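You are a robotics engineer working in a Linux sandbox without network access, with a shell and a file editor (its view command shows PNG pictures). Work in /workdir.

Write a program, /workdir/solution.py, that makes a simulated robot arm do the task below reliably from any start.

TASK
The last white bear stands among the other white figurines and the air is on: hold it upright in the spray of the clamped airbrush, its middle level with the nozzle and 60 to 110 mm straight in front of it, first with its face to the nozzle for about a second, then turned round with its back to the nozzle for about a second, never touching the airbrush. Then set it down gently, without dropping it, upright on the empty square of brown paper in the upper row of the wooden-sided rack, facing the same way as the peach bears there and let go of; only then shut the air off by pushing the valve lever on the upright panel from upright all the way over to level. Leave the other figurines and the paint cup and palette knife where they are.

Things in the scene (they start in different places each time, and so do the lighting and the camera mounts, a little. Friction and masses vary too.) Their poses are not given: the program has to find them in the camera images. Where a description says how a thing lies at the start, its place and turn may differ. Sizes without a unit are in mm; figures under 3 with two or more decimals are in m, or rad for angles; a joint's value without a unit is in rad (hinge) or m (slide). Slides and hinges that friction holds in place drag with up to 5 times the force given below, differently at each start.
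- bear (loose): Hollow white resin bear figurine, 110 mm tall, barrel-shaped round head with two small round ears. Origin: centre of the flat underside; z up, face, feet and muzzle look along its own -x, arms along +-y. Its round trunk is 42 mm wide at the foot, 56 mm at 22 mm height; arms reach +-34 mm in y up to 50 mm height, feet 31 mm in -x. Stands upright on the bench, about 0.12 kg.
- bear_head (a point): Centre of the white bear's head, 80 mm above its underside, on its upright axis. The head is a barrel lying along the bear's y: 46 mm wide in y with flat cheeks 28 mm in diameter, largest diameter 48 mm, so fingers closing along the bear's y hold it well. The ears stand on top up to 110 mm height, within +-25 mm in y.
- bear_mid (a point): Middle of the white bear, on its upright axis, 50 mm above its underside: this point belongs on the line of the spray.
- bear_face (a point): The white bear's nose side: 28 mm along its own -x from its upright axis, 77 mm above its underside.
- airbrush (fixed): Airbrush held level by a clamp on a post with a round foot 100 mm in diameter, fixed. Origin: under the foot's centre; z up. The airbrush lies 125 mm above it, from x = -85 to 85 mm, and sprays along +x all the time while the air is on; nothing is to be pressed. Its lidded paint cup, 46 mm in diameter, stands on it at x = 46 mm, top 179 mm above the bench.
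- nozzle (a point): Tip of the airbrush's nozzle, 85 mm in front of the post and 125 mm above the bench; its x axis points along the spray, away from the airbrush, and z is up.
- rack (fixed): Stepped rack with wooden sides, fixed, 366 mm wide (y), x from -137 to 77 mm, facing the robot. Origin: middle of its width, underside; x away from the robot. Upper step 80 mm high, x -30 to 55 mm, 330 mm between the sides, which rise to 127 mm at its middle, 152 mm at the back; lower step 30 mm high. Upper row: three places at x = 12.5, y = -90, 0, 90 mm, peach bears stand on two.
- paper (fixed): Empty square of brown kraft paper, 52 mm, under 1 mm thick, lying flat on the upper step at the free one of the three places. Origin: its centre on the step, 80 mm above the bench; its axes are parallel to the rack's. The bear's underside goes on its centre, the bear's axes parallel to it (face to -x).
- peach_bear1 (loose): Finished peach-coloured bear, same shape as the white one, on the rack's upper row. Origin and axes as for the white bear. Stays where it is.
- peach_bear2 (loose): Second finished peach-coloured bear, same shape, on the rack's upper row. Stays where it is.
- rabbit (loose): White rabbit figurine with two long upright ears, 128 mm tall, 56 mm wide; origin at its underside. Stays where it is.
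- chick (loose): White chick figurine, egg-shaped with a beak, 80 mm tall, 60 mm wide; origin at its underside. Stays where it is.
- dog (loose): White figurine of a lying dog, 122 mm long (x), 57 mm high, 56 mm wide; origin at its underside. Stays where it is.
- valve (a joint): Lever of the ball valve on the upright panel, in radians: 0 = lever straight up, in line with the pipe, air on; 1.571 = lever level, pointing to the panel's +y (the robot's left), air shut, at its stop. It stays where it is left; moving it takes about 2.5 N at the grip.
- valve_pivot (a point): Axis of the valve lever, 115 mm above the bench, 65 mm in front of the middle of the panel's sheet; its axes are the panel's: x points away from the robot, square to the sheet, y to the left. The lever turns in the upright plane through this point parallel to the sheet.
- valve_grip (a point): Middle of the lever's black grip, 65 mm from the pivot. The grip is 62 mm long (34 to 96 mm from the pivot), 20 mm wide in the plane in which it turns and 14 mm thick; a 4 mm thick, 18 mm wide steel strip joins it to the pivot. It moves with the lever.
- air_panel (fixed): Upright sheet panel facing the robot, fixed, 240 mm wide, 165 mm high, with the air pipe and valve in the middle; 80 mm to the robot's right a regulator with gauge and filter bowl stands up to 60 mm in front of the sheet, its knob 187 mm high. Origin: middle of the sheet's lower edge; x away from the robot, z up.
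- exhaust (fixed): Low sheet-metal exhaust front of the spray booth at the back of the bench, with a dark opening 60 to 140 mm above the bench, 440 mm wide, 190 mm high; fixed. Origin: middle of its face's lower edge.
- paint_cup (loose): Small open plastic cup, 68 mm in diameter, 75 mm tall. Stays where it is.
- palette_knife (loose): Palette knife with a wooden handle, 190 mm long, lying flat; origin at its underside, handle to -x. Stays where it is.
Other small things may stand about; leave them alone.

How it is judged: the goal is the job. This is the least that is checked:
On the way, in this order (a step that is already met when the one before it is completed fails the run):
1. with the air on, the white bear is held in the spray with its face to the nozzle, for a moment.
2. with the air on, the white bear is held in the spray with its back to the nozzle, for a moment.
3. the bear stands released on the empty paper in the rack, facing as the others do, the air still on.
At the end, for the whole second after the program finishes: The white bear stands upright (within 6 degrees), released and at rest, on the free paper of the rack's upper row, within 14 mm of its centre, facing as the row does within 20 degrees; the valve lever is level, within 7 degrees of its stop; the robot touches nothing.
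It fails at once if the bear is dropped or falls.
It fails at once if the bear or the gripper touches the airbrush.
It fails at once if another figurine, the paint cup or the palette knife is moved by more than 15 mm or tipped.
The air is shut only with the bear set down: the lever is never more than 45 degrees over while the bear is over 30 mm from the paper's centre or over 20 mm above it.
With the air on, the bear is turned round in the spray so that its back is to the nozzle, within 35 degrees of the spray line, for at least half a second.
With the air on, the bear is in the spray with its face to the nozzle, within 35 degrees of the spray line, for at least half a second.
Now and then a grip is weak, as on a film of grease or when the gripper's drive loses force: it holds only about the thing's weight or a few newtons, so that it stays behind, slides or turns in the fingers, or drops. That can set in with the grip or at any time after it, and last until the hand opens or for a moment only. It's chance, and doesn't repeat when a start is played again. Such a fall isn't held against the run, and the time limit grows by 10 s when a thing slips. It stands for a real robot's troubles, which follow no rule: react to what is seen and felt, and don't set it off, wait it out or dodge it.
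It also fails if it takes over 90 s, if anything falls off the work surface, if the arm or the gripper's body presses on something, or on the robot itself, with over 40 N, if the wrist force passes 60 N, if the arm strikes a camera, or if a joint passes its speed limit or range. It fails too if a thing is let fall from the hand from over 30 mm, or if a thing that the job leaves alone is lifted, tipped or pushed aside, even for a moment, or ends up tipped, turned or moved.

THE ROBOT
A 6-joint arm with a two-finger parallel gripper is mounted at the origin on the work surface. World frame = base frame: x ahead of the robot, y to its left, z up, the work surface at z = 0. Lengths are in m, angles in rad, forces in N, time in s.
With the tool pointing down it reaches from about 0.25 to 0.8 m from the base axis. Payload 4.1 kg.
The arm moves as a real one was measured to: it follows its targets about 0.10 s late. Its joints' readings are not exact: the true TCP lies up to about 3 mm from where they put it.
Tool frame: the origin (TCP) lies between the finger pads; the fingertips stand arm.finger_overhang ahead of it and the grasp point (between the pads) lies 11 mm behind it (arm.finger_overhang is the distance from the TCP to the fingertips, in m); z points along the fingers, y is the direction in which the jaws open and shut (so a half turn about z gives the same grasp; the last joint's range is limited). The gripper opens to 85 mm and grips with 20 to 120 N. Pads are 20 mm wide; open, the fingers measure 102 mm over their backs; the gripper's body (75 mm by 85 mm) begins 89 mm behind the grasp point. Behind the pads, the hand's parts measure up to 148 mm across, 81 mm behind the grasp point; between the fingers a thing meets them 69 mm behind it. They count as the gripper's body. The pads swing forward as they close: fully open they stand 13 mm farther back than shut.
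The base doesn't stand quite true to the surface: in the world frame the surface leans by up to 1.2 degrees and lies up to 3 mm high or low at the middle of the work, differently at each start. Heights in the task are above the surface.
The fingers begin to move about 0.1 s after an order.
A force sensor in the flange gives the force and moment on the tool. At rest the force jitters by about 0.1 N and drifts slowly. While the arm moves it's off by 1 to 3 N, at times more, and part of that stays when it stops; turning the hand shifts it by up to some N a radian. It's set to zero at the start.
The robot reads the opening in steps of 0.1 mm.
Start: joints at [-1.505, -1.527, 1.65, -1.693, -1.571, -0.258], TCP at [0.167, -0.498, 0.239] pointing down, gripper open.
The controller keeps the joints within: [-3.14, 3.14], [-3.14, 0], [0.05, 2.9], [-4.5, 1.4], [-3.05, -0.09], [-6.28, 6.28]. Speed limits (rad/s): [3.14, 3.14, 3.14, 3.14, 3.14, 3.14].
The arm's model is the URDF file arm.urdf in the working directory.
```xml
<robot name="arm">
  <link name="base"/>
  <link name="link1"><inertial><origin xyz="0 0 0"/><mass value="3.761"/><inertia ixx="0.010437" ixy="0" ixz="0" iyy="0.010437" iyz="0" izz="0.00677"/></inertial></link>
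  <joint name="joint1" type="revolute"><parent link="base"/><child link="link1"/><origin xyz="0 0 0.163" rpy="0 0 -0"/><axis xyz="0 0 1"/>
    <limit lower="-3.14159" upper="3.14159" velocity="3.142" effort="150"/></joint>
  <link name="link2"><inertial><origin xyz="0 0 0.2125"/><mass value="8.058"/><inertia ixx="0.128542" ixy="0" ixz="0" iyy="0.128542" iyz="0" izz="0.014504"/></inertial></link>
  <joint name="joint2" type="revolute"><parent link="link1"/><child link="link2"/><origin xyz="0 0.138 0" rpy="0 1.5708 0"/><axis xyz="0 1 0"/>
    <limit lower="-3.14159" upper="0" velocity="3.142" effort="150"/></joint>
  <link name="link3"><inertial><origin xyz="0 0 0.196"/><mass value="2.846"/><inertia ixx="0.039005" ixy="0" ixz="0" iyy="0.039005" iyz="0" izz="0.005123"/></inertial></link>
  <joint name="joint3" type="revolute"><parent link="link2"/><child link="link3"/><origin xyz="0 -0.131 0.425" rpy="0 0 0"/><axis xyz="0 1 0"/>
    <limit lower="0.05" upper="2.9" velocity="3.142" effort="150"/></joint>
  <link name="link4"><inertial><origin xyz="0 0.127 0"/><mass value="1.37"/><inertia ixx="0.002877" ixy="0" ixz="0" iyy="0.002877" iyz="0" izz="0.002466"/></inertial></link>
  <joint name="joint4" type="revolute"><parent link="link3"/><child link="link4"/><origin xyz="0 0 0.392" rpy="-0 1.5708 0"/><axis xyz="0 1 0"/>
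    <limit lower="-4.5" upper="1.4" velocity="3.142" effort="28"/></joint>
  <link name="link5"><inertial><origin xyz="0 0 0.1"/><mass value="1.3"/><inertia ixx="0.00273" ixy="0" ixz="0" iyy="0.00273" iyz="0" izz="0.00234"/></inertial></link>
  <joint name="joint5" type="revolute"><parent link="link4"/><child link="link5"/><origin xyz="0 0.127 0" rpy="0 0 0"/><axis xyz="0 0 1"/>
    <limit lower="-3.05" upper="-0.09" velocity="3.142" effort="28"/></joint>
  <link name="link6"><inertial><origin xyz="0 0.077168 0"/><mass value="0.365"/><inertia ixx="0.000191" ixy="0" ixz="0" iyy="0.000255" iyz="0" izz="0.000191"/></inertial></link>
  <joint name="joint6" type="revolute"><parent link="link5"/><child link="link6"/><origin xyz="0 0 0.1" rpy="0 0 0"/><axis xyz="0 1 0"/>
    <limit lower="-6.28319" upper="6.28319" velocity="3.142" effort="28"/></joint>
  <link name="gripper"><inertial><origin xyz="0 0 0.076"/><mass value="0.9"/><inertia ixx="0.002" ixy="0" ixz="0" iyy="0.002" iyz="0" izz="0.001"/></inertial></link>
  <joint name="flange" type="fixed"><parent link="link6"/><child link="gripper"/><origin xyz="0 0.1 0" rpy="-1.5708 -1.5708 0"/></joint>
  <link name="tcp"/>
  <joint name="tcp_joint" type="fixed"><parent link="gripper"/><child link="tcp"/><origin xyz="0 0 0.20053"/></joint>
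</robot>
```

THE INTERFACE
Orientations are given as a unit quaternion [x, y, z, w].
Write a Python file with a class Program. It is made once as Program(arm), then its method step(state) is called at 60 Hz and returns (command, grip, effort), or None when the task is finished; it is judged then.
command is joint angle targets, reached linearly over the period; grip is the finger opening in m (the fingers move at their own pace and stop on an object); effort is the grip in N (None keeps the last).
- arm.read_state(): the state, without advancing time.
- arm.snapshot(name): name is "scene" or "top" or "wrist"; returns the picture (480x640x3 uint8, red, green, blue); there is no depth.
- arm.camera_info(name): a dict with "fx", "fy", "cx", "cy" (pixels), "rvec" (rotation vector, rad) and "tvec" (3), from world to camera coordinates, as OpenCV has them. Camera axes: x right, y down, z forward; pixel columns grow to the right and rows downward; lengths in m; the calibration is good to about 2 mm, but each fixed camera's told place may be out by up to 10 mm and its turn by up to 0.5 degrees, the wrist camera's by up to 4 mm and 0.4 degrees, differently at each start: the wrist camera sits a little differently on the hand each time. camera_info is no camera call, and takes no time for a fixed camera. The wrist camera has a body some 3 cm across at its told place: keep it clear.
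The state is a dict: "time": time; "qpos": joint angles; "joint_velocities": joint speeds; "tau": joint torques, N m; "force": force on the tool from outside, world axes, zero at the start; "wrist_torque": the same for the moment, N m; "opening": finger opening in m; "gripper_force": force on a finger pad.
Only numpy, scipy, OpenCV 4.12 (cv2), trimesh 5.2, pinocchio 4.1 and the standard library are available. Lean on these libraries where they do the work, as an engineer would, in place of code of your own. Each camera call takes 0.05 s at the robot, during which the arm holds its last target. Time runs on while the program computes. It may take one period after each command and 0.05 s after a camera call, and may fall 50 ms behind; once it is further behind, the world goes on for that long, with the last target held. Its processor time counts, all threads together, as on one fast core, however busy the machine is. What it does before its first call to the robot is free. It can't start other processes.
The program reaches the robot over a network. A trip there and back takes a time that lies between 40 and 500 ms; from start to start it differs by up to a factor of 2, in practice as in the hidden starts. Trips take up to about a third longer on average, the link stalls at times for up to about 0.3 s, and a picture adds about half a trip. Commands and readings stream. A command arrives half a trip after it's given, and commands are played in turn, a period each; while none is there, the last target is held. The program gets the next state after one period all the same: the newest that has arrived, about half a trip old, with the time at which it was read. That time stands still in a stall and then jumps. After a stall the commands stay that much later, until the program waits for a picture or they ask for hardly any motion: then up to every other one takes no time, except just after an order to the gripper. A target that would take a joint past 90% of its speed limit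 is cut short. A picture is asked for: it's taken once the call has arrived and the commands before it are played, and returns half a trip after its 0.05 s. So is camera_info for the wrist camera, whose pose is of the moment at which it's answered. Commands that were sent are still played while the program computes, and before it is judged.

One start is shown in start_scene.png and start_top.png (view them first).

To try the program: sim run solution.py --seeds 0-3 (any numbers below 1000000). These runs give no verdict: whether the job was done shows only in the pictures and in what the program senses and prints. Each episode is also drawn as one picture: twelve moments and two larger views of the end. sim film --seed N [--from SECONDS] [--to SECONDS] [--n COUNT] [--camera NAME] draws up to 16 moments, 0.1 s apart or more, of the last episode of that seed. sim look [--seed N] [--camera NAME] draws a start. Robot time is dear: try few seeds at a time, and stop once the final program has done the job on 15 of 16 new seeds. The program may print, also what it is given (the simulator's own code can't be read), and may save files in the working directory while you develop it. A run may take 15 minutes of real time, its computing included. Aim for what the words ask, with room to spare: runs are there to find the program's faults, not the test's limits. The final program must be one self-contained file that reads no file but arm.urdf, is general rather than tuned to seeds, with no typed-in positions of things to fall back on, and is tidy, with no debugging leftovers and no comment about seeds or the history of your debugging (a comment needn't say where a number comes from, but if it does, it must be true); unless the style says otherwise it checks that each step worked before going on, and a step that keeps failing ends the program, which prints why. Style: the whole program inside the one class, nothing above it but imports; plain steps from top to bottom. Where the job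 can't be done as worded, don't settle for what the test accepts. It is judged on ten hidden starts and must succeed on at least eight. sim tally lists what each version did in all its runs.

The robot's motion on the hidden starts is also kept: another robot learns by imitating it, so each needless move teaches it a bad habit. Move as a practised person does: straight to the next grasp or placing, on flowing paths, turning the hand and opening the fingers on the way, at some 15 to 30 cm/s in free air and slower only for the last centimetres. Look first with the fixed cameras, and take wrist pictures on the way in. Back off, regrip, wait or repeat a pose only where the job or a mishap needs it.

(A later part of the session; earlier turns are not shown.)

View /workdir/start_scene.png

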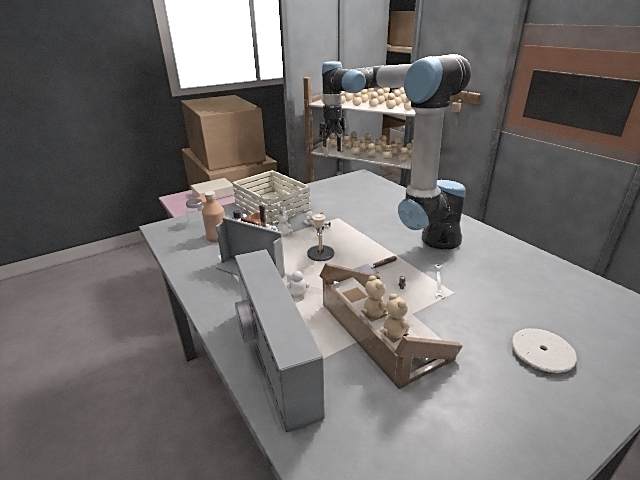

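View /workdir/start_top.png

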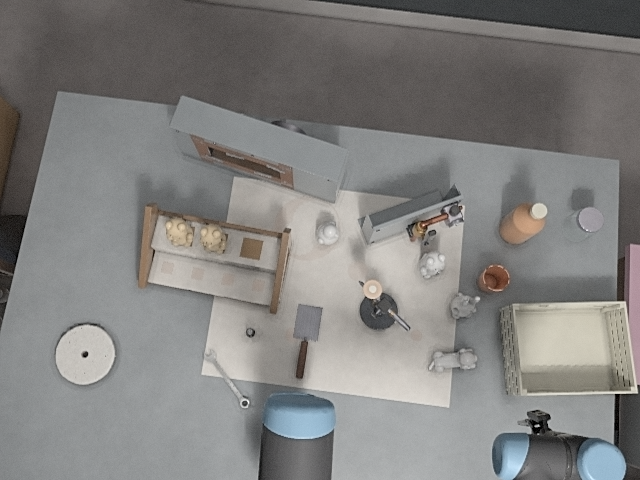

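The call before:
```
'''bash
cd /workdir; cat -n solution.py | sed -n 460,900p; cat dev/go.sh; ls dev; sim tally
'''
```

```text
   460	
   461	    def heading(self, yaw, start=None):
   462	        """The same direction as a yaw, reached by the shorter turn that the last joint allows."""
   463	        start = self.pose[3] if start is None else start
   464	        nearest = start + self.wrap(yaw - start)
   465	        return nearest if abs(nearest) < 4.6 else self.wrap(yaw)
   466	
   467	    # ---------------------------------------------------------------- motion
   468	
   469	    def move(self, path):
   470	        """Flow through (pose, speed) waypoints, rounding the corners and easing in and out."""
   471	        poses = np.array([self.pose] + [pose for pose, _ in path])
   472	        legs = np.diff(poses, axis=0)
   473	        spans = np.maximum.reduce([np.linalg.norm(legs[:, :3], axis=1) / [speed for _, speed in path],
   474	                                   abs(legs[:, 3]) / self.TURN_RATE, 2.5 * abs(legs[:, 4]) / self.TURN_RATE])
   475	        times = np.append(0, np.cumsum(spans + 1e-6))
   476	        window = np.hanning(27)
   477	        ticks = np.arange(2 - len(window) // 2, times[-1] / self.PERIOD + len(window) // 2) * self.PERIOD
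   478	        track = np.column_stack([np.interp(ticks, times, column) for column in poses.T])
   479	        for pose in convolve1d(track, window / window.sum(), axis=0, mode="nearest"):
   480	            yield from self.advance(pose)
   481	
   482	    def feel_down(self, lowest, force):
   483	        """Creep down until the push back has risen by a force; False if the lowest height comes first.
   484	
   485	        The target stays close ahead of the measured pose, so that late readings can't build up force.
   486	        """
   487	        lightest = self.state["force"][2]
   488	        while self.state["force"][2] < lightest + force:
   489	            if self.pose[2] < lowest:
   490	                return False
   491	            lightest = min(lightest + 0.01, self.state["force"][2])
   492	            lead = self.measured_pose()[2] - self.pose[2]
   493	            if lead < (max(lightest, 0) + force) / self.STIFFNESS + 0.0012:
   494	                yield from self.advance(self.raised(self.pose, -self.TOUCH * self.PERIOD))
   495	            else:
   496	                yield
   497	        yield from self.advance(self.raised(self.pose, self.measured_pose()[2] - self.pose[2]))
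   498	        return True
   499	
   500	    def set_fingers(self, opening):
   501	        """Order an opening and wait until the fingers are there or press on something."""
   502	        self.opening = opening
   503	        for _ in range(round(1.5 / self.PERIOD)):
   504	            yield
   505	            pressing = opening == 0 and self.state["gripper_force"] > 0.8 * self.GRIP_FORCE
   506	            if pressing or abs(self.state["opening"] - opening) < 0.002:
   507	                return
   508	
   509	    def wait(self, seconds):
   510	        for _ in range(round(seconds / self.PERIOD)):
   511	            yield
   512	
   513	    def advance(self, pose):
   514	        """Order the next hand pose, taking more than one period only if a joint would be too fast."""
   515	        start, joints = self.target, self.solve(pose, self.target)
   516	        if joints is None:
   517	            raise RuntimeError("the next pose is out of the arm's reach")
   518	        self.pose = pose
   519	        for target in np.linspace(start, joints, 2 + int(abs(joints - start).max() / self.JOINT_STEP))[1:]:
   520	            self.target = target
   521	            yield
   522	
   523	    def solve(self, pose, joints):
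   524	        """Joint angles for a hand pose close to the given joints, or None."""
   525	        attitude = self.attitude(pose)
   526	        goal = pin.SE3(attitude, pose[:3] + self.GRASP_BACK * attitude[:, 2])
   527	        for _ in range(6):
   528	            error = pin.log6(self.tool(joints).actInv(goal)).vector
   529	            if abs(error).max() < 1e-6:
   530	                inside = (joints > self.robot.lowerPositionLimit + 0.05) & (joints < self.robot.upperPositionLimit - 0.05)
   531	                return joints if inside.all() else None
   532	            joints = joints + np.linalg.solve(pin.computeFrameJacobian(self.robot, self.robot_data, joints, self.tcp), error)
   533	        return None
   534	
   535	    def in_reach(self, goal):
   536	        """Whether the arm can get to a hand pose without folding up or nearing a wrist singularity."""
   537	        joints = self.target
   538	        for pose in np.linspace(self.pose, goal, 20):
   539	            joints = self.solve(pose, joints)
   540	            if joints is None:
   541	                return False
   542	        return joints[2] < 2.55 and abs(np.sin(joints[4])) > 0.35
   543	
   544	    def tool(self, joints):
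   545	        pin.framesForwardKinematics(self.robot, self.robot_data, np.asarray(joints))
   546	        return self.robot_data.oMf[self.tcp].copy()
   547	
   548	    def measured_pose(self):
   549	        joints = self.state["qpos"]
   550	        tool = self.tool(joints)
   551	        _, jaws, fingers = tool.rotation.T
   552	        yaw = joints[0] - joints[5] + self.wrap(np.arctan2(jaws[0], -jaws[1]) - joints[0] + joints[5])
   553	        lean = np.arctan2(-fingers @ self.turn(yaw)[:, 0], -fingers[2])
   554	        return self.hand(tool.translation - self.GRASP_BACK * fingers, yaw, lean)
   555	
   556	    @staticmethod
   557	    def hand(place, yaw, lean=0.0):
   558	        return np.array([*place, yaw, lean])
   559	
   560	    @staticmethod
   561	    def attitude(pose):
   562	        return pin.rpy.rpyToMatrix(np.pi, float(pose[4]), float(pose[3]))
   563	
   564	    @staticmethod
   565	    def turn(yaw, tilt=0.0):
   566	        return pin.rpy.rpyToMatrix(0.0, float(tilt), float(yaw))
   567	
   568	    @staticmethod
   569	    def wrap(angle):
   570	        return (angle + np.pi) % (2 * np.pi) - np.pi
   571	
   572	    def at(self, thing, local):
   573	        """World position of points given in a thing's own frame."""
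   574	        return thing.place + np.asarray(local) @ self.turn(thing.yaw).T
   575	
   576	    # ---------------------------------------------------------------- finding things
   577	
   578	    def find_fixtures(self, top):
   579	        """Try the paper, the airbrush's lid and the copper pipe on each small warm-coloured patch."""
   580	        _, _, stats, middles = cv2.connectedComponentsWithStats((self.warmth(top) > 0.04).astype(np.uint8))
   581	        patches = [middle for middle, area in zip(middles, stats[:, cv2.CC_STAT_AREA])
   582	                   if 60 < area < 900 and 0.2 < np.hypot(*self.point_at(top, middle, 0.1)[:2]) < 0.9]
   583	        if not patches:
   584	            return False
   585	
   586	        def on_patches(model, height, anchor, reach, yaws):
   587	            rise = 0 if model is self.paper else height
   588	            return self.best(self.search(top, model, self.point_at(top, patch, height), reach, np.radians(yaws), (*anchor, rise))
   589	                             for patch in patches)
   590	
   591	        paper = on_patches(self.paper, 0.08, (0, 0), 0.005, np.arange(-45, 45, 6))
   592	        racks = {y: self.search(top, self.rack, paper.place, 0.005, paper.yaw + np.radians(np.arange(-6, 7)), (0.0125, y, 0.08))
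   593	                 for y in (-0.09, 0, 0.09)}
   594	        free = max(racks, key=lambda y: racks[y].score)
   595	        self.slot = np.array([0.0125, free, 0.08])
   596	        brush = on_patches(self.airbrush + self.foot, 0.174, (0.046, 0), 0.005, np.arange(0, 360, 5))
   597	        brush = self.search(top, self.airbrush, self.at(brush, [0.046, 0, 0]), 0.005, brush.yaw + np.radians(np.arange(-12, 13, 2)), (0.046, 0, 0))
   598	        panel = on_patches(self.panel, 0.15, (-0.033, -0.018), 0.025, np.arange(-45, 46, 2.5))
   599	        self.things = {"rack": self.refine(top, self.rack, racks[free]), "airbrush": self.refine(top, self.airbrush, brush),
   600	                       "panel": self.refine(top, self.panel, panel)}
   601	        self.solids["rack"] = np.vstack([self.solids["empty rack"]] + [self.solids["bear"] + [0.0125, y, 0.08] for y in racks if y != free])
   602	        return min(thing.score for thing in self.things.values()) > 0.3
   603	
   604	    def find_figurines(self, top):
   605	        """Try every figurine's model on the lumpiest colourless spots."""
   606	        spots = self.lumpy_spots(top)
   607	        self.guesses = {name: [self.search(top, model, spot, 0.03, np.radians(np.arange(0, 360, 15)), (0.035 * (name == "dog"), 0, 0))
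   608	                               for spot in spots] for name, model in self.figurines.items()}
   609	        return len(spots) >= len(self.figurines)
   610	
   611	    def name_figurines(self):
   612	        """Take the guesses that fit best together, no two of them in the same place."""
   613	        guesses = list(self.guesses.values())
   614	        picks = np.array(list(itertools.product(*[range(len(fits)) for fits in guesses]))).T
   615	        total = sum(np.array([fit.score for fit in fits])[pick] for fits, pick in zip(guesses, picks))
   616	        places = [np.array([fit.place for fit in fits])[pick] for fits, pick in zip(guesses, picks)]
   617	        for a, b in itertools.combinations(places, 2):
   618	            total -= np.linalg.norm(a - b, axis=1) < 0.055
   619	        for name, pick in zip(self.guesses, picks[:, total.argmax()]):
   620	            self.things[name] = self.refine(self.top, self.figurines[name], self.guesses[name][pick])
   621	
   622	    def lumpy_spots(self, top):
   623	        """Places where a light, colourless surface curves both ways."""
   624	        grey = self.blur(top.grey, 1.2)
   625	        xx, yy, xy = (cv2.Sobel(np.log(grey + 10), -1, *order, scale=25) for order in ((2, 0), (0, 2), (1, 1)))
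   626	        lumpy = np.clip(abs(abs(xx + yy) / 2 - np.hypot((xx - yy) / 2, xy)) - 0.05, 0, 0.2) / 0.2
   627	        other = ((abs(self.warmth(top)) > 0.04) | (grey < 0.62 * np.median(grey[::4, ::4]))).astype(np.uint8)
   628	        for name, model in (("rack", self.rack), ("airbrush", self.airbrush), ("panel", self.panel)):
   629	            corners = self.pixels(top, self.at(self.things[name], self.points_of(model)))
   630	            cv2.fillConvexPoly(other, cv2.convexHull(corners.astype(np.int32)), 1)
   631	        striped = cv2.magnitude(*cv2.split(self.blur(top.edges, 7)))
   632	        return self.strongest_spots(top, self.blur(lumpy * (cv2.dilate(other, None) == 0), 7) - 1.5 * striped, 7, 0.06)
   633	
   634	    def strongest_spots(self, top, strength, count, height):
   635	        """Places on the bench, in reach ahead of the robot, under the highest separate peaks of a map."""
   636	        spots = []
   637	        while len(spots) < count:
   638	            _, peak, _, pixel = cv2.minMaxLoc(strength)
   639	            if peak <= 0:
   640	                break
   641	            cv2.circle(strength, pixel, 18, 0, -1)
   642	            spot = self.point_at(top, np.array(pixel), height) - height * self.UP
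   643	            if spot[0] > 0.2 and np.hypot(*spot[:2]) < 0.8:
   644	                spots.append(spot)
   645	        return spots
   646	
   647	    def look_at_standing(self, guess):
   648	        """From the way in to a standing figurine, fit the bear; None if it fits badly or another fits better."""
   649	        yield from self.move(self.route(self.backed(self.plan_grasp(guess), 0.14, 0.03)))
   650	        views = yield from self.wrist_views()
   651	        bear = self.locate(views, self.bear, guess.place, 0.03, self.ALL_ROUND, [0])
   652	        others = (self.locate(views, model, guess.place, 0.03, self.ALL_ROUND, [0]).score for model in (self.rabbit, self.chick))
   653	        return bear if bear.score > 0.47 or (bear.score > 0.36 and bear.score > max(others)) else None
   654	
   655	    def calibrate_wrist_camera(self):
   656	        """Take the wrist camera's told place on the hand and correct it by where it sees the open fingers."""
   657	        self.lens = self.arm.camera_info("wrist")
   658	        told = pin.SE3(cv2.Rodrigues(self.lens["rvec"])[0], np.array(self.lens["tvec"])).inverse()
   659	        self.mount = self.tool(self.state["qpos"]).actInv(told)
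   660	        views = self.views_from(self.mount, self.arm.snapshot("wrist"))
   661	        fingers = self.best(self.search(views[1], self.fingers, rise * self.UP, 0.007, [0.0]) for rise in np.linspace(-0.006, 0.006, 7))
   662	        fingers = self.refine(views[1], self.fingers, fingers, depth=True)
   663	        if fingers.score > 0.6:
   664	            self.mount.translation -= fingers.place
   665	
   666	    def top_view(self):
   667	        return self.view(self.arm.snapshot("top"), self.arm.camera_info("top"))
   668	
   669	    def wrist_views(self):
   670	        """A wrist picture from the resting hand, at a third of its size and at full size."""
   671	        yield from self.wait(0.05)
   672	        image = self.arm.snapshot("wrist")
   673	        self.state = self.arm.read_state()
   674	        return self.views_from(self.tool(self.state["qpos"]) * self.mount, image)
   675	
   676	    def views_from(self, camera, image):
   677	        info = dict(self.lens, rvec=cv2.Rodrigues(camera.inverse().rotation)[0], tvec=camera.inverse().translation)
   678	        return [self.view(image, info, shrink) for shrink in (3, 1)]
   679	
   680	    def locate(self, views, model, place, reach, yaws, rises=(-0.008, -0.004, 0, 0.004, 0.008)):
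   681	        """Search the small view for a model, then the full one near that, at a few heights, and settle the fit."""
   682	        small, full = views
   683	        rough = self.refine(small, model, self.search(small, model, place, reach, yaws))
   684	        middle, size = self.extent(full, model, rough)
   685	        ray = self.at(rough, middle) - full.eye
   686	        fit = self.best(self.search(full, model, self.at(rough, middle) + ray * rise / ray[2], 0.003,
   687	                                    rough.yaw + np.arange(-3, 4) * 0.001 / size, middle) for rise in rises)
   688	        return self.refine(full, model, fit, depth=len(rises) > 1)
   689	
   690	    # ---------------------------------------------------------------- matching outlines to edges
   691	
   692	    def view(self, image, info, shrink=1):
   693	        """A picture with its camera and its edges: strength and doubled direction, evened out for contrast."""
   694	        image = image.astype(np.float32)
   695	        soft = cv2.resize(image, None, fx=1 / shrink, fy=1 / shrink, interpolation=cv2.INTER_AREA)
   696	        grey = cv2.cvtColor(soft, cv2.COLOR_RGB2GRAY)
   697	        dx, dy = (cv2.Scharr(self.blur(soft, 0.4), -1, *order, scale=1 / 32) for order in ((1, 0), (0, 1)))
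   698	        xx, yy, xy = (cv2.cvtColor(product, cv2.COLOR_RGB2GRAY) for product in (dx * dx, dy * dy, dx * dy))
< truncated lines 240-259 >
...ew.focal + view.centre
   719	
   720	    @staticmethod
   721	    def point_at(view, pixel, height):
   722	        ray = np.append((pixel - view.centre) / view.focal, 1) @ view.rotation
   723	        return view.eye + ray * (height - view.eye[2]) / ray[2]
   724	
   725	    @staticmethod
   726	    def best(fits):
   727	        return max(fits, key=lambda fit: fit.score)
   728	
   729	    @staticmethod
   730	    def points_of(model):
   731	        return np.vstack([points for points, _ in model])
   732	
   733	    def contour(self, view, model, place, rotation):
   734	        """A model's outline: offsets from its origin, and the weights that read the edges along it."""
   735	        if isinstance(model, list):
   736	            points, tangents = (np.vstack(part) for part in zip(*model))
   737	        else:
   738	            towards = (view.eye - place) @ rotation
   739	            points, tangents = self.silhouette(model, towards / np.linalg.norm(towards))
   740	        points = points @ rotation.T
   741	        run = (self.pixels(view, place + points + 1e-3 * tangents @ rotation.T) - self.pixels(view, place + points)) @ [1, 1j]
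   742	        weights = run * run / abs(run) / abs(run).sum()
   743	        return points, weights.astype(np.complex64).view(np.float32).reshape(-1, 2)
   744	
   745	    def search(self, view, model, place, reach, yaws, anchor=(0, 0, 0)):
   746	        """The best fit at any of the yaws with the model's anchor within reach of a place."""
   747	        span = round(reach * view.focal[0] / np.linalg.norm(place - view.eye))
   748	        border = 2 * span + 1
   749	        edges = cv2.copyMakeBorder(view.edges, border, border, border, border, cv2.BORDER_CONSTANT)
   750	        windows = np.lib.stride_tricks.sliding_window_view(edges, (border, border, 2))[:, :, 0]
   751	        fits = []
   752	        for yaw in yaws:
   753	            rotation = self.turn(yaw)
   754	            origin = place - rotation @ anchor
   755	            points, weights = self.contour(view, model, origin, rotation)
   756	            column, row = np.clip(np.round(self.pixels(view, origin + points)).astype(int) + span + 1, 0, np.array(windows.shape[1::-1]) - 1).T
   757	            scores = (windows[row, column].reshape(len(row), -1, 2) @ weights[..., None]).sum(0)
   758	            shift = np.array(divmod(scores.argmax(), border))[::-1] - span
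   759	            fits.append(SimpleNamespace(score=scores.max(), place=origin, yaw=yaw, shift=shift, middle=origin + points.mean(0)))
   760	        fit = self.best(fits)
   761	        moved = self.point_at(view, self.pixels(view, fit.middle) + fit.shift, fit.middle[2]) - fit.middle
   762	        return SimpleNamespace(score=fit.score, place=fit.place + moved, yaw=fit.yaw)
   763	
   764	    def refine(self, view, model, fit, depth=False):
   765	        """Climb to the best nearby fit, in steps from one pixel down to an eighth."""
   766	        place, yaw = fit.place, fit.yaw
   767	        if not isinstance(model, list):
   768	            model = [self.trace(model, (view.eye - place) @ self.turn(yaw))]
   769	        middle, size = self.extent(view, model, fit)
   770	        ray = self.at(fit, middle) - view.eye
   771	        pixel = np.linalg.norm(ray) / view.focal[0]
   772	        moves = np.array(list(itertools.product((0, -1, 1), (0, -1, 1), (0, -1, 1) if depth else (0,))))
   773	        moves = moves @ [[1, 0, 0], [0, 1, 0], 0.5 * ray / size]
   774	        step = pixel
   775	        for _ in range(30):
   776	            fits = []
   777	            for new_yaw in yaw + np.array([0, -1, 1]) * step / size:
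   778	                rotation = self.turn(new_yaw)
   779	                places = place + (self.turn(yaw) - rotation) @ middle + moves * step
   780	                offsets, weights = self.contour(view, model, places[0], rotation)
   781	                spots = self.pixels(view, places[:, None] + offsets).astype(np.float32)
   782	                scores = cv2.remap(view.edges, spots, None, cv2.INTER_LINEAR).reshape(len(places), -1) @ weights.ravel()
   783	                fits.append(SimpleNamespace(score=scores.max(), place=places[scores.argmax()], yaw=new_yaw))
   784	            fit = self.best(fits)
   785	            if fit.yaw == yaw and np.array_equal(fit.place, place):
   786	                step /= 2
   787	                if step < pixel / 10:
   788	                    break
   789	            place, yaw = fit.place, fit.yaw
   790	        return fit
   791	
   792	    def extent(self, view, model, fit):
   793	        """The middle of a model's outline in its own frame, and the outline's mean radius."""
   794	        points = self.contour(view, model, fit.place, self.turn(fit.yaw))[0] @ self.turn(fit.yaw)
   795	        middle = points.mean(0)
   796	        return middle, np.linalg.norm((points - middle)[:, :2], axis=1).mean()
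   797	
   798	    def silhouette(self, lumps, towards):
   799	        """The outline of a lump model from afar, remembered by direction."""
   800	        key = (lumps.tobytes(), *np.round(towards * 20).astype(int))
   801	        if key not in self.silhouettes:
   802	            self.silhouettes[key] = self.trace(lumps, np.array(key[1:]) / 20)
   803	        return self.silhouettes[key]
   804	
   805	    @staticmethod
   806	    def trace(lumps, eye):
   807	        """Points and tangents on the rims of a model's ellipsoids that can be seen from the eye."""
   808	        centres, radii = lumps[:, :3], lumps[:, 3:]
   809	        counts = np.ceil(radii.mean(1) * 2 * np.pi / 0.0025).astype(int)
   810	        lump = np.repeat(np.arange(len(lumps)), counts)
   811	        angle = np.concatenate([np.arange(count) * 2 * np.pi / count for count in counts])[:, None]
   812	        sight = ((eye - centres) / radii)[lump]
   813	        distance = np.linalg.norm(sight, axis=1, keepdims=True)
   814	        first = np.cross(sight, [0.6, 0.8, 0.001])
   815	        first /= np.linalg.norm(first, axis=1, keepdims=True)
   816	        second = np.cross(sight / distance, first)
   817	        rim = sight / distance ** 2 + np.sqrt(1 - distance ** -2) * (first * np.cos(angle) + second * np.sin(angle))
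   818	        points = centres[lump] + radii[lump] * rim
   819	        tangents = radii[lump] * (second * np.cos(angle) - first * np.sin(angle))
   820	        start, ray = (points[:, None] - centres) / radii, (eye - points)[:, None] / radii
   821	        along = np.maximum(-(start * ray).sum(2) / (ray * ray).sum(2), 0)
   822	        seen = (((start + along[..., None] * ray) ** 2).sum(2) > 0.98).all(1) & (points[:, 2] > 0)
   823	        return points[seen], tangents[seen] / np.linalg.norm(tangents[seen], axis=1, keepdims=True)
   824	
   825	    # ---------------------------------------------------------------- models (mm, in each thing's own frame)
   826	
   827	    def build_models(self):
   828	        """Figurines are ellipsoids (centre, radii); fixtures are the lines seen on them from above."""
   829	        def lumps(single, paired):
   830	            return np.vstack([single, paired, np.multiply(paired, [1, -1, 1, 1, 1, 1])]) / 1000
   831	
   832	        def lines(spacing, *paths):
   833	            points, tangents = [], []
   834	            for path in paths:
   835	                for a, b in itertools.pairwise(np.array(path, float)):
   836	                    length = np.linalg.norm(b - a)
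   837	                    count = max(1, round(length / spacing))
   838	                    points += [a + (b - a) * (i + 0.5) / count for i in range(count)]
   839	                    tangents += [(b - a) / length] * count
   840	            return [(np.array(points) / 1000, np.array(tangents))]
   841	
   842	        def ring(x, y, z, radius):
   843	            return [(x + radius * np.cos(a), y + radius * np.sin(a), z) for a in np.linspace(0, 2 * np.pi, 2 * round(radius) + 1)]
   844	
   845	        def box(x0, x1, y0, y1, z):
   846	            return [(x0, y0, z), (x1, y0, z), (x1, y1, z), (x0, y1, z), (x0, y0, z)]
   847	
   848	        def skin(model):
   849	            directions = np.array([d for d in itertools.product((-1, 0, 1), (-1, 0, 1), (0, 1)) if any(d)])
   850	            directions = directions / np.linalg.norm(directions, axis=1, keepdims=True)
   851	            return np.vstack([lump[:3] + lump[3:] * directions for lump in model if lump[3:].max() > 0.006])
   852	
   853	        self.bear = lumps(
   854	            [[0, 0, 23, 28, 28, 34], [-0.5, 0, 78, 25, 26, 23.5], [-22, 0, 73, 7, 10, 7], [-30, 0, 77, 2.5, 2.5, 2.5],
   855	             [-17, 0, 27, 10, 17, 18], [26.5, 0, 18, 7, 7, 7]],
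   856	            [[-0.3, 15.5, 101, 9.2, 9.2, 9.2], [-7.7, 15.2, 100.5, 4.8, 4.8, 4.8], [-23.5, 8.5, 85, 2.3, 2.3, 2.3],
   857	             [-9, 25, 38, 11, 9, 11], [-17, 24.5, 32, 7.5, 8, 8], [-22, 15.5, 12, 10, 10, 10]])
   858	        self.rabbit = lumps(
   859	            [[0, 0, 21, 27.5, 28.5, 32.5], [-1.5, 0, 71, 18, 19.5, 18.5], [-18.5, 0, 68, 5, 6, 5], [29, 0, 14, 7, 9, 8]],
   860	            [[1.5, 10, 92, 6.5, 6, 14], [3, 13, 107, 6.5, 6.5, 17], [4, 14.5, 118, 6.5, 6.5, 11], [-12, 23, 36, 8, 8, 12],
   861	             [-17, 15, 7, 12, 11, 7]])
   862	        self.chick = lumps([[0, 0, 25, 29, 29, 30], [-2, 0, 63, 17, 17, 17], [-22, 0, 62, 6, 3, 3]], [[3, 28, 29, 10, 7, 11]])
   863	        self.dog = lumps([[-8, 0, 19, 44, 18, 18], [35, 0, 38, 19, 19, 19], [53, 0, 32, 9, 8, 7]],
   864	                         [[31, 18, 42, 9, 5, 11], [-35, 16, 15, 13, 12, 14], [40, 18, 7, 19, 7, 7]])
   865	        self.figurines = {"bear": self.bear, "rabbit": self.rabbit, "chick": self.chick, "dog": self.dog}
   866	        self.foot = lines(3, ring(0, 0, 6, 50))
   867	        self.airbrush = lines(2, ring(46, 0, 174, 21), ring(46, 0, 179, 7.5), box(-14, 14, -14, 14, 138),
   868	                              [(-18, 6.5, 125), (-85, 5.5, 125), (-85, -5.5, 125), (-18, -6.5, 125)])
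   869	        fittings = lines(4, [(-22.5, 0, 156), (-22.5, -60, 156)], [(-37, 0, 156), (-37, -60, 156)],
   870	                         box(-47.5, -7, -98.5, -61.5, 163), ring(-27, -80, 187, 12))
   871	        self.panel = fittings + lines(4, box(-5, 5, -120, 120, 166), [(-2, 20, 0), (-2, 120, 0), (-2, 120, 165)],
   872	                                      *[[(5, y, 150), (42, y, 150)] for y in (-118, 118)])
   873	        self.panel_top = (fittings + lines(8, *[[(x, -120, 166), (x, 120, 166)] for x in (-5, 5)])
   874	                          + lines(0.7, *[[(-5, y, 166), (5, y, 166)] for y in (-120, 120)])
   875	                          + lines(1.5, *[[(8, y, 150), (30, y, 150)] for y in (-119.5, -115.5, 115.5, 119.5)]))
   876	        self.fingers = lines(1.5, *[[(9.5, y, -62), (9.5, y, -7), (-9.5, y, -7), (-9.5, y, -57)] for y in (-42.7, 42.7)],
   877	                             *[[(9.5, 42.7 * side, -7), (9.5, 49 * side, -7), (9.5, 49 * side, -32)] for side in (-1, 1)])
   878	        self.paper = lines(3, box(-26, 26, -26, 26, 0))
   879	        self.rack = lines(6, *[[(-137, y, 37), (55, y, 150), (76, y, 118)] for y in (-183, -165, 165, 183)],
   880	                          *[[(x, -165, z), (x, 165, z)] for x, z in ((-117, 31), (-30, 80), (55, 105), (65, 105))],
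   881	                          [(-137, 165, 37), (-137, 183, 37)], [(-137, -165, 37), (-137, -183, 37)])
   882	        upper_step = lines(12, *[[(x, -165, 80), (x, 165, 80)] for x in (-10, 12, 35)])
   883	        brush = lines(6, ring(46, 0, 179, 23), ring(46, 0, 150, 20), box(-85, 85, -7, 7, 132), box(-15, 15, -15, 40, 140))
   884	        valve = lines(8, *[box(-76, -58, -11, 11, z) for z in range(111, 212, 20)], box(-60, -8, -100, -60, 165))
   885	        self.solids = {**{name: skin(model) for name, model in self.figurines.items()},
   886	                       "airbrush": self.points_of(brush), "panel": self.points_of(self.panel + valve),
   887	                       "empty rack": self.points_of(self.rack + upper_step)}
   888	        self.silhouettes = {}
   889	        for model, x, y in itertools.product(self.figurines.values(), *[np.arange(-0.55, 0.56, 0.025)] * 2):
   890	            self.silhouette(model, np.array([x, y, np.sqrt(1 - x * x - y * y)]))
   891	
   892	    def tipped_bear(self, roll, tilt):
   893	        """The bear's model turned about its own axis, tipped towards +x, and resting at height 0 under its middle."""
   894	        rotation = self.turn(0, tilt) @ self.turn(roll)
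   895	        centres = (self.bear[:, :3] - self.BEAR_MIDDLE * self.UP) @ rotation.T
   896	        radii = np.sqrt(self.bear[:, 3:] ** 2 @ rotation.T ** 2)
   897	        centres[:, 2] -= (centres - radii)[:, 2].min()
   898	        return np.hstack([centres, radii])
   899	
   900	    def lying_bear(self, roll):
cd /workdir; (cat solution.py; echo "FAULT=${2:-None}"; cat dev/logger.py) > dev/logged.py; sim run dev/logged.py --seeds $1 > data/last.txt; grep -v -e printed: -e drawn -e " run$" -e "^ *key" data/last.txt; cat data/last.txt >> data/all.txt
awk '/^seed [0-9]+:/{s=$2; sub(":","",s)} /^ +key /{system("mv data/run_"$2".ev data/run"s".ev; mv data/run_"$2".tr data/run"s".tr")}' data/last.txt
eng.py
fitbear.py
go.sh
gr.py
k.py
lab.py
logged.py
logger.py
off.py
p0.py
p1.py
p2.py
pt.py
show.py
t1.py
t10.py
t11.py
t12.py
t13.py
t14.py
t15.py
t16.py
t17.py
t18.py
t19.py
t2.py
t3.py
t4.py
t5.py
t6.py
t7.py
t8.py
t9.py
tri.py
tune.py
tune2.py
tune3.py
u.py
v1.py
z.py
version 1, dev/p0.py: 1 runs, on seeds 0; peak wrist force 0 N, highest fall 0 mm, largest shift of a thing to be left alone 0 mm
version 2, dev/p1.py: 48 runs, on seeds 0-47; peak wrist force 0 N, highest fall 0 mm, largest shift of a thing to be left alone 0 mm
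version 3, dev/p2.py: 1 runs, on seeds 0; peak wrist force 4 N, highest fall 0 mm, largest shift of a thing to be left alone 0 mm
version 4, dev/logged.py: 1 runs, on seeds 0; peak wrist force 8 N, highest fall 0 mm, largest shift of a thing to be left alone 0 mm
version 5, dev/logged.py: 1 runs, on seeds 0; peak wrist force 61 N, highest fall 0 mm, largest shift of a thing to be left alone 0 mm
version 6, dev/logged.py: 1 runs, on seeds 0; peak wrist force 34 N, highest fall 0 mm, largest shift of a thing to be left alone 0 mm
version 7, dev/logged.py: 4 runs, on seeds 4,9,14,20; peak wrist force 42 N, highest fall 42 mm, largest shift of a thing to be left alone 602 mm
version 8, dev/logged.py: 6 runs, on seeds 1-2,16-17,20-21; peak wrist force 28 N, highest fall 0 mm, largest shift of a thing to be left alone 0 mm
version 9, dev/logged.py: 2 runs, on seeds 28,46; peak wrist force 19 N, highest fall 0 mm, largest shift of a thing to be left alone 0 mm
version 10, dev/logged.py: 1 runs, on seeds 5; peak wrist force 7 N, highest fall 51 mm, largest shift of a thing to be left alone 7 mm
The program as it stands hasn't run.
```

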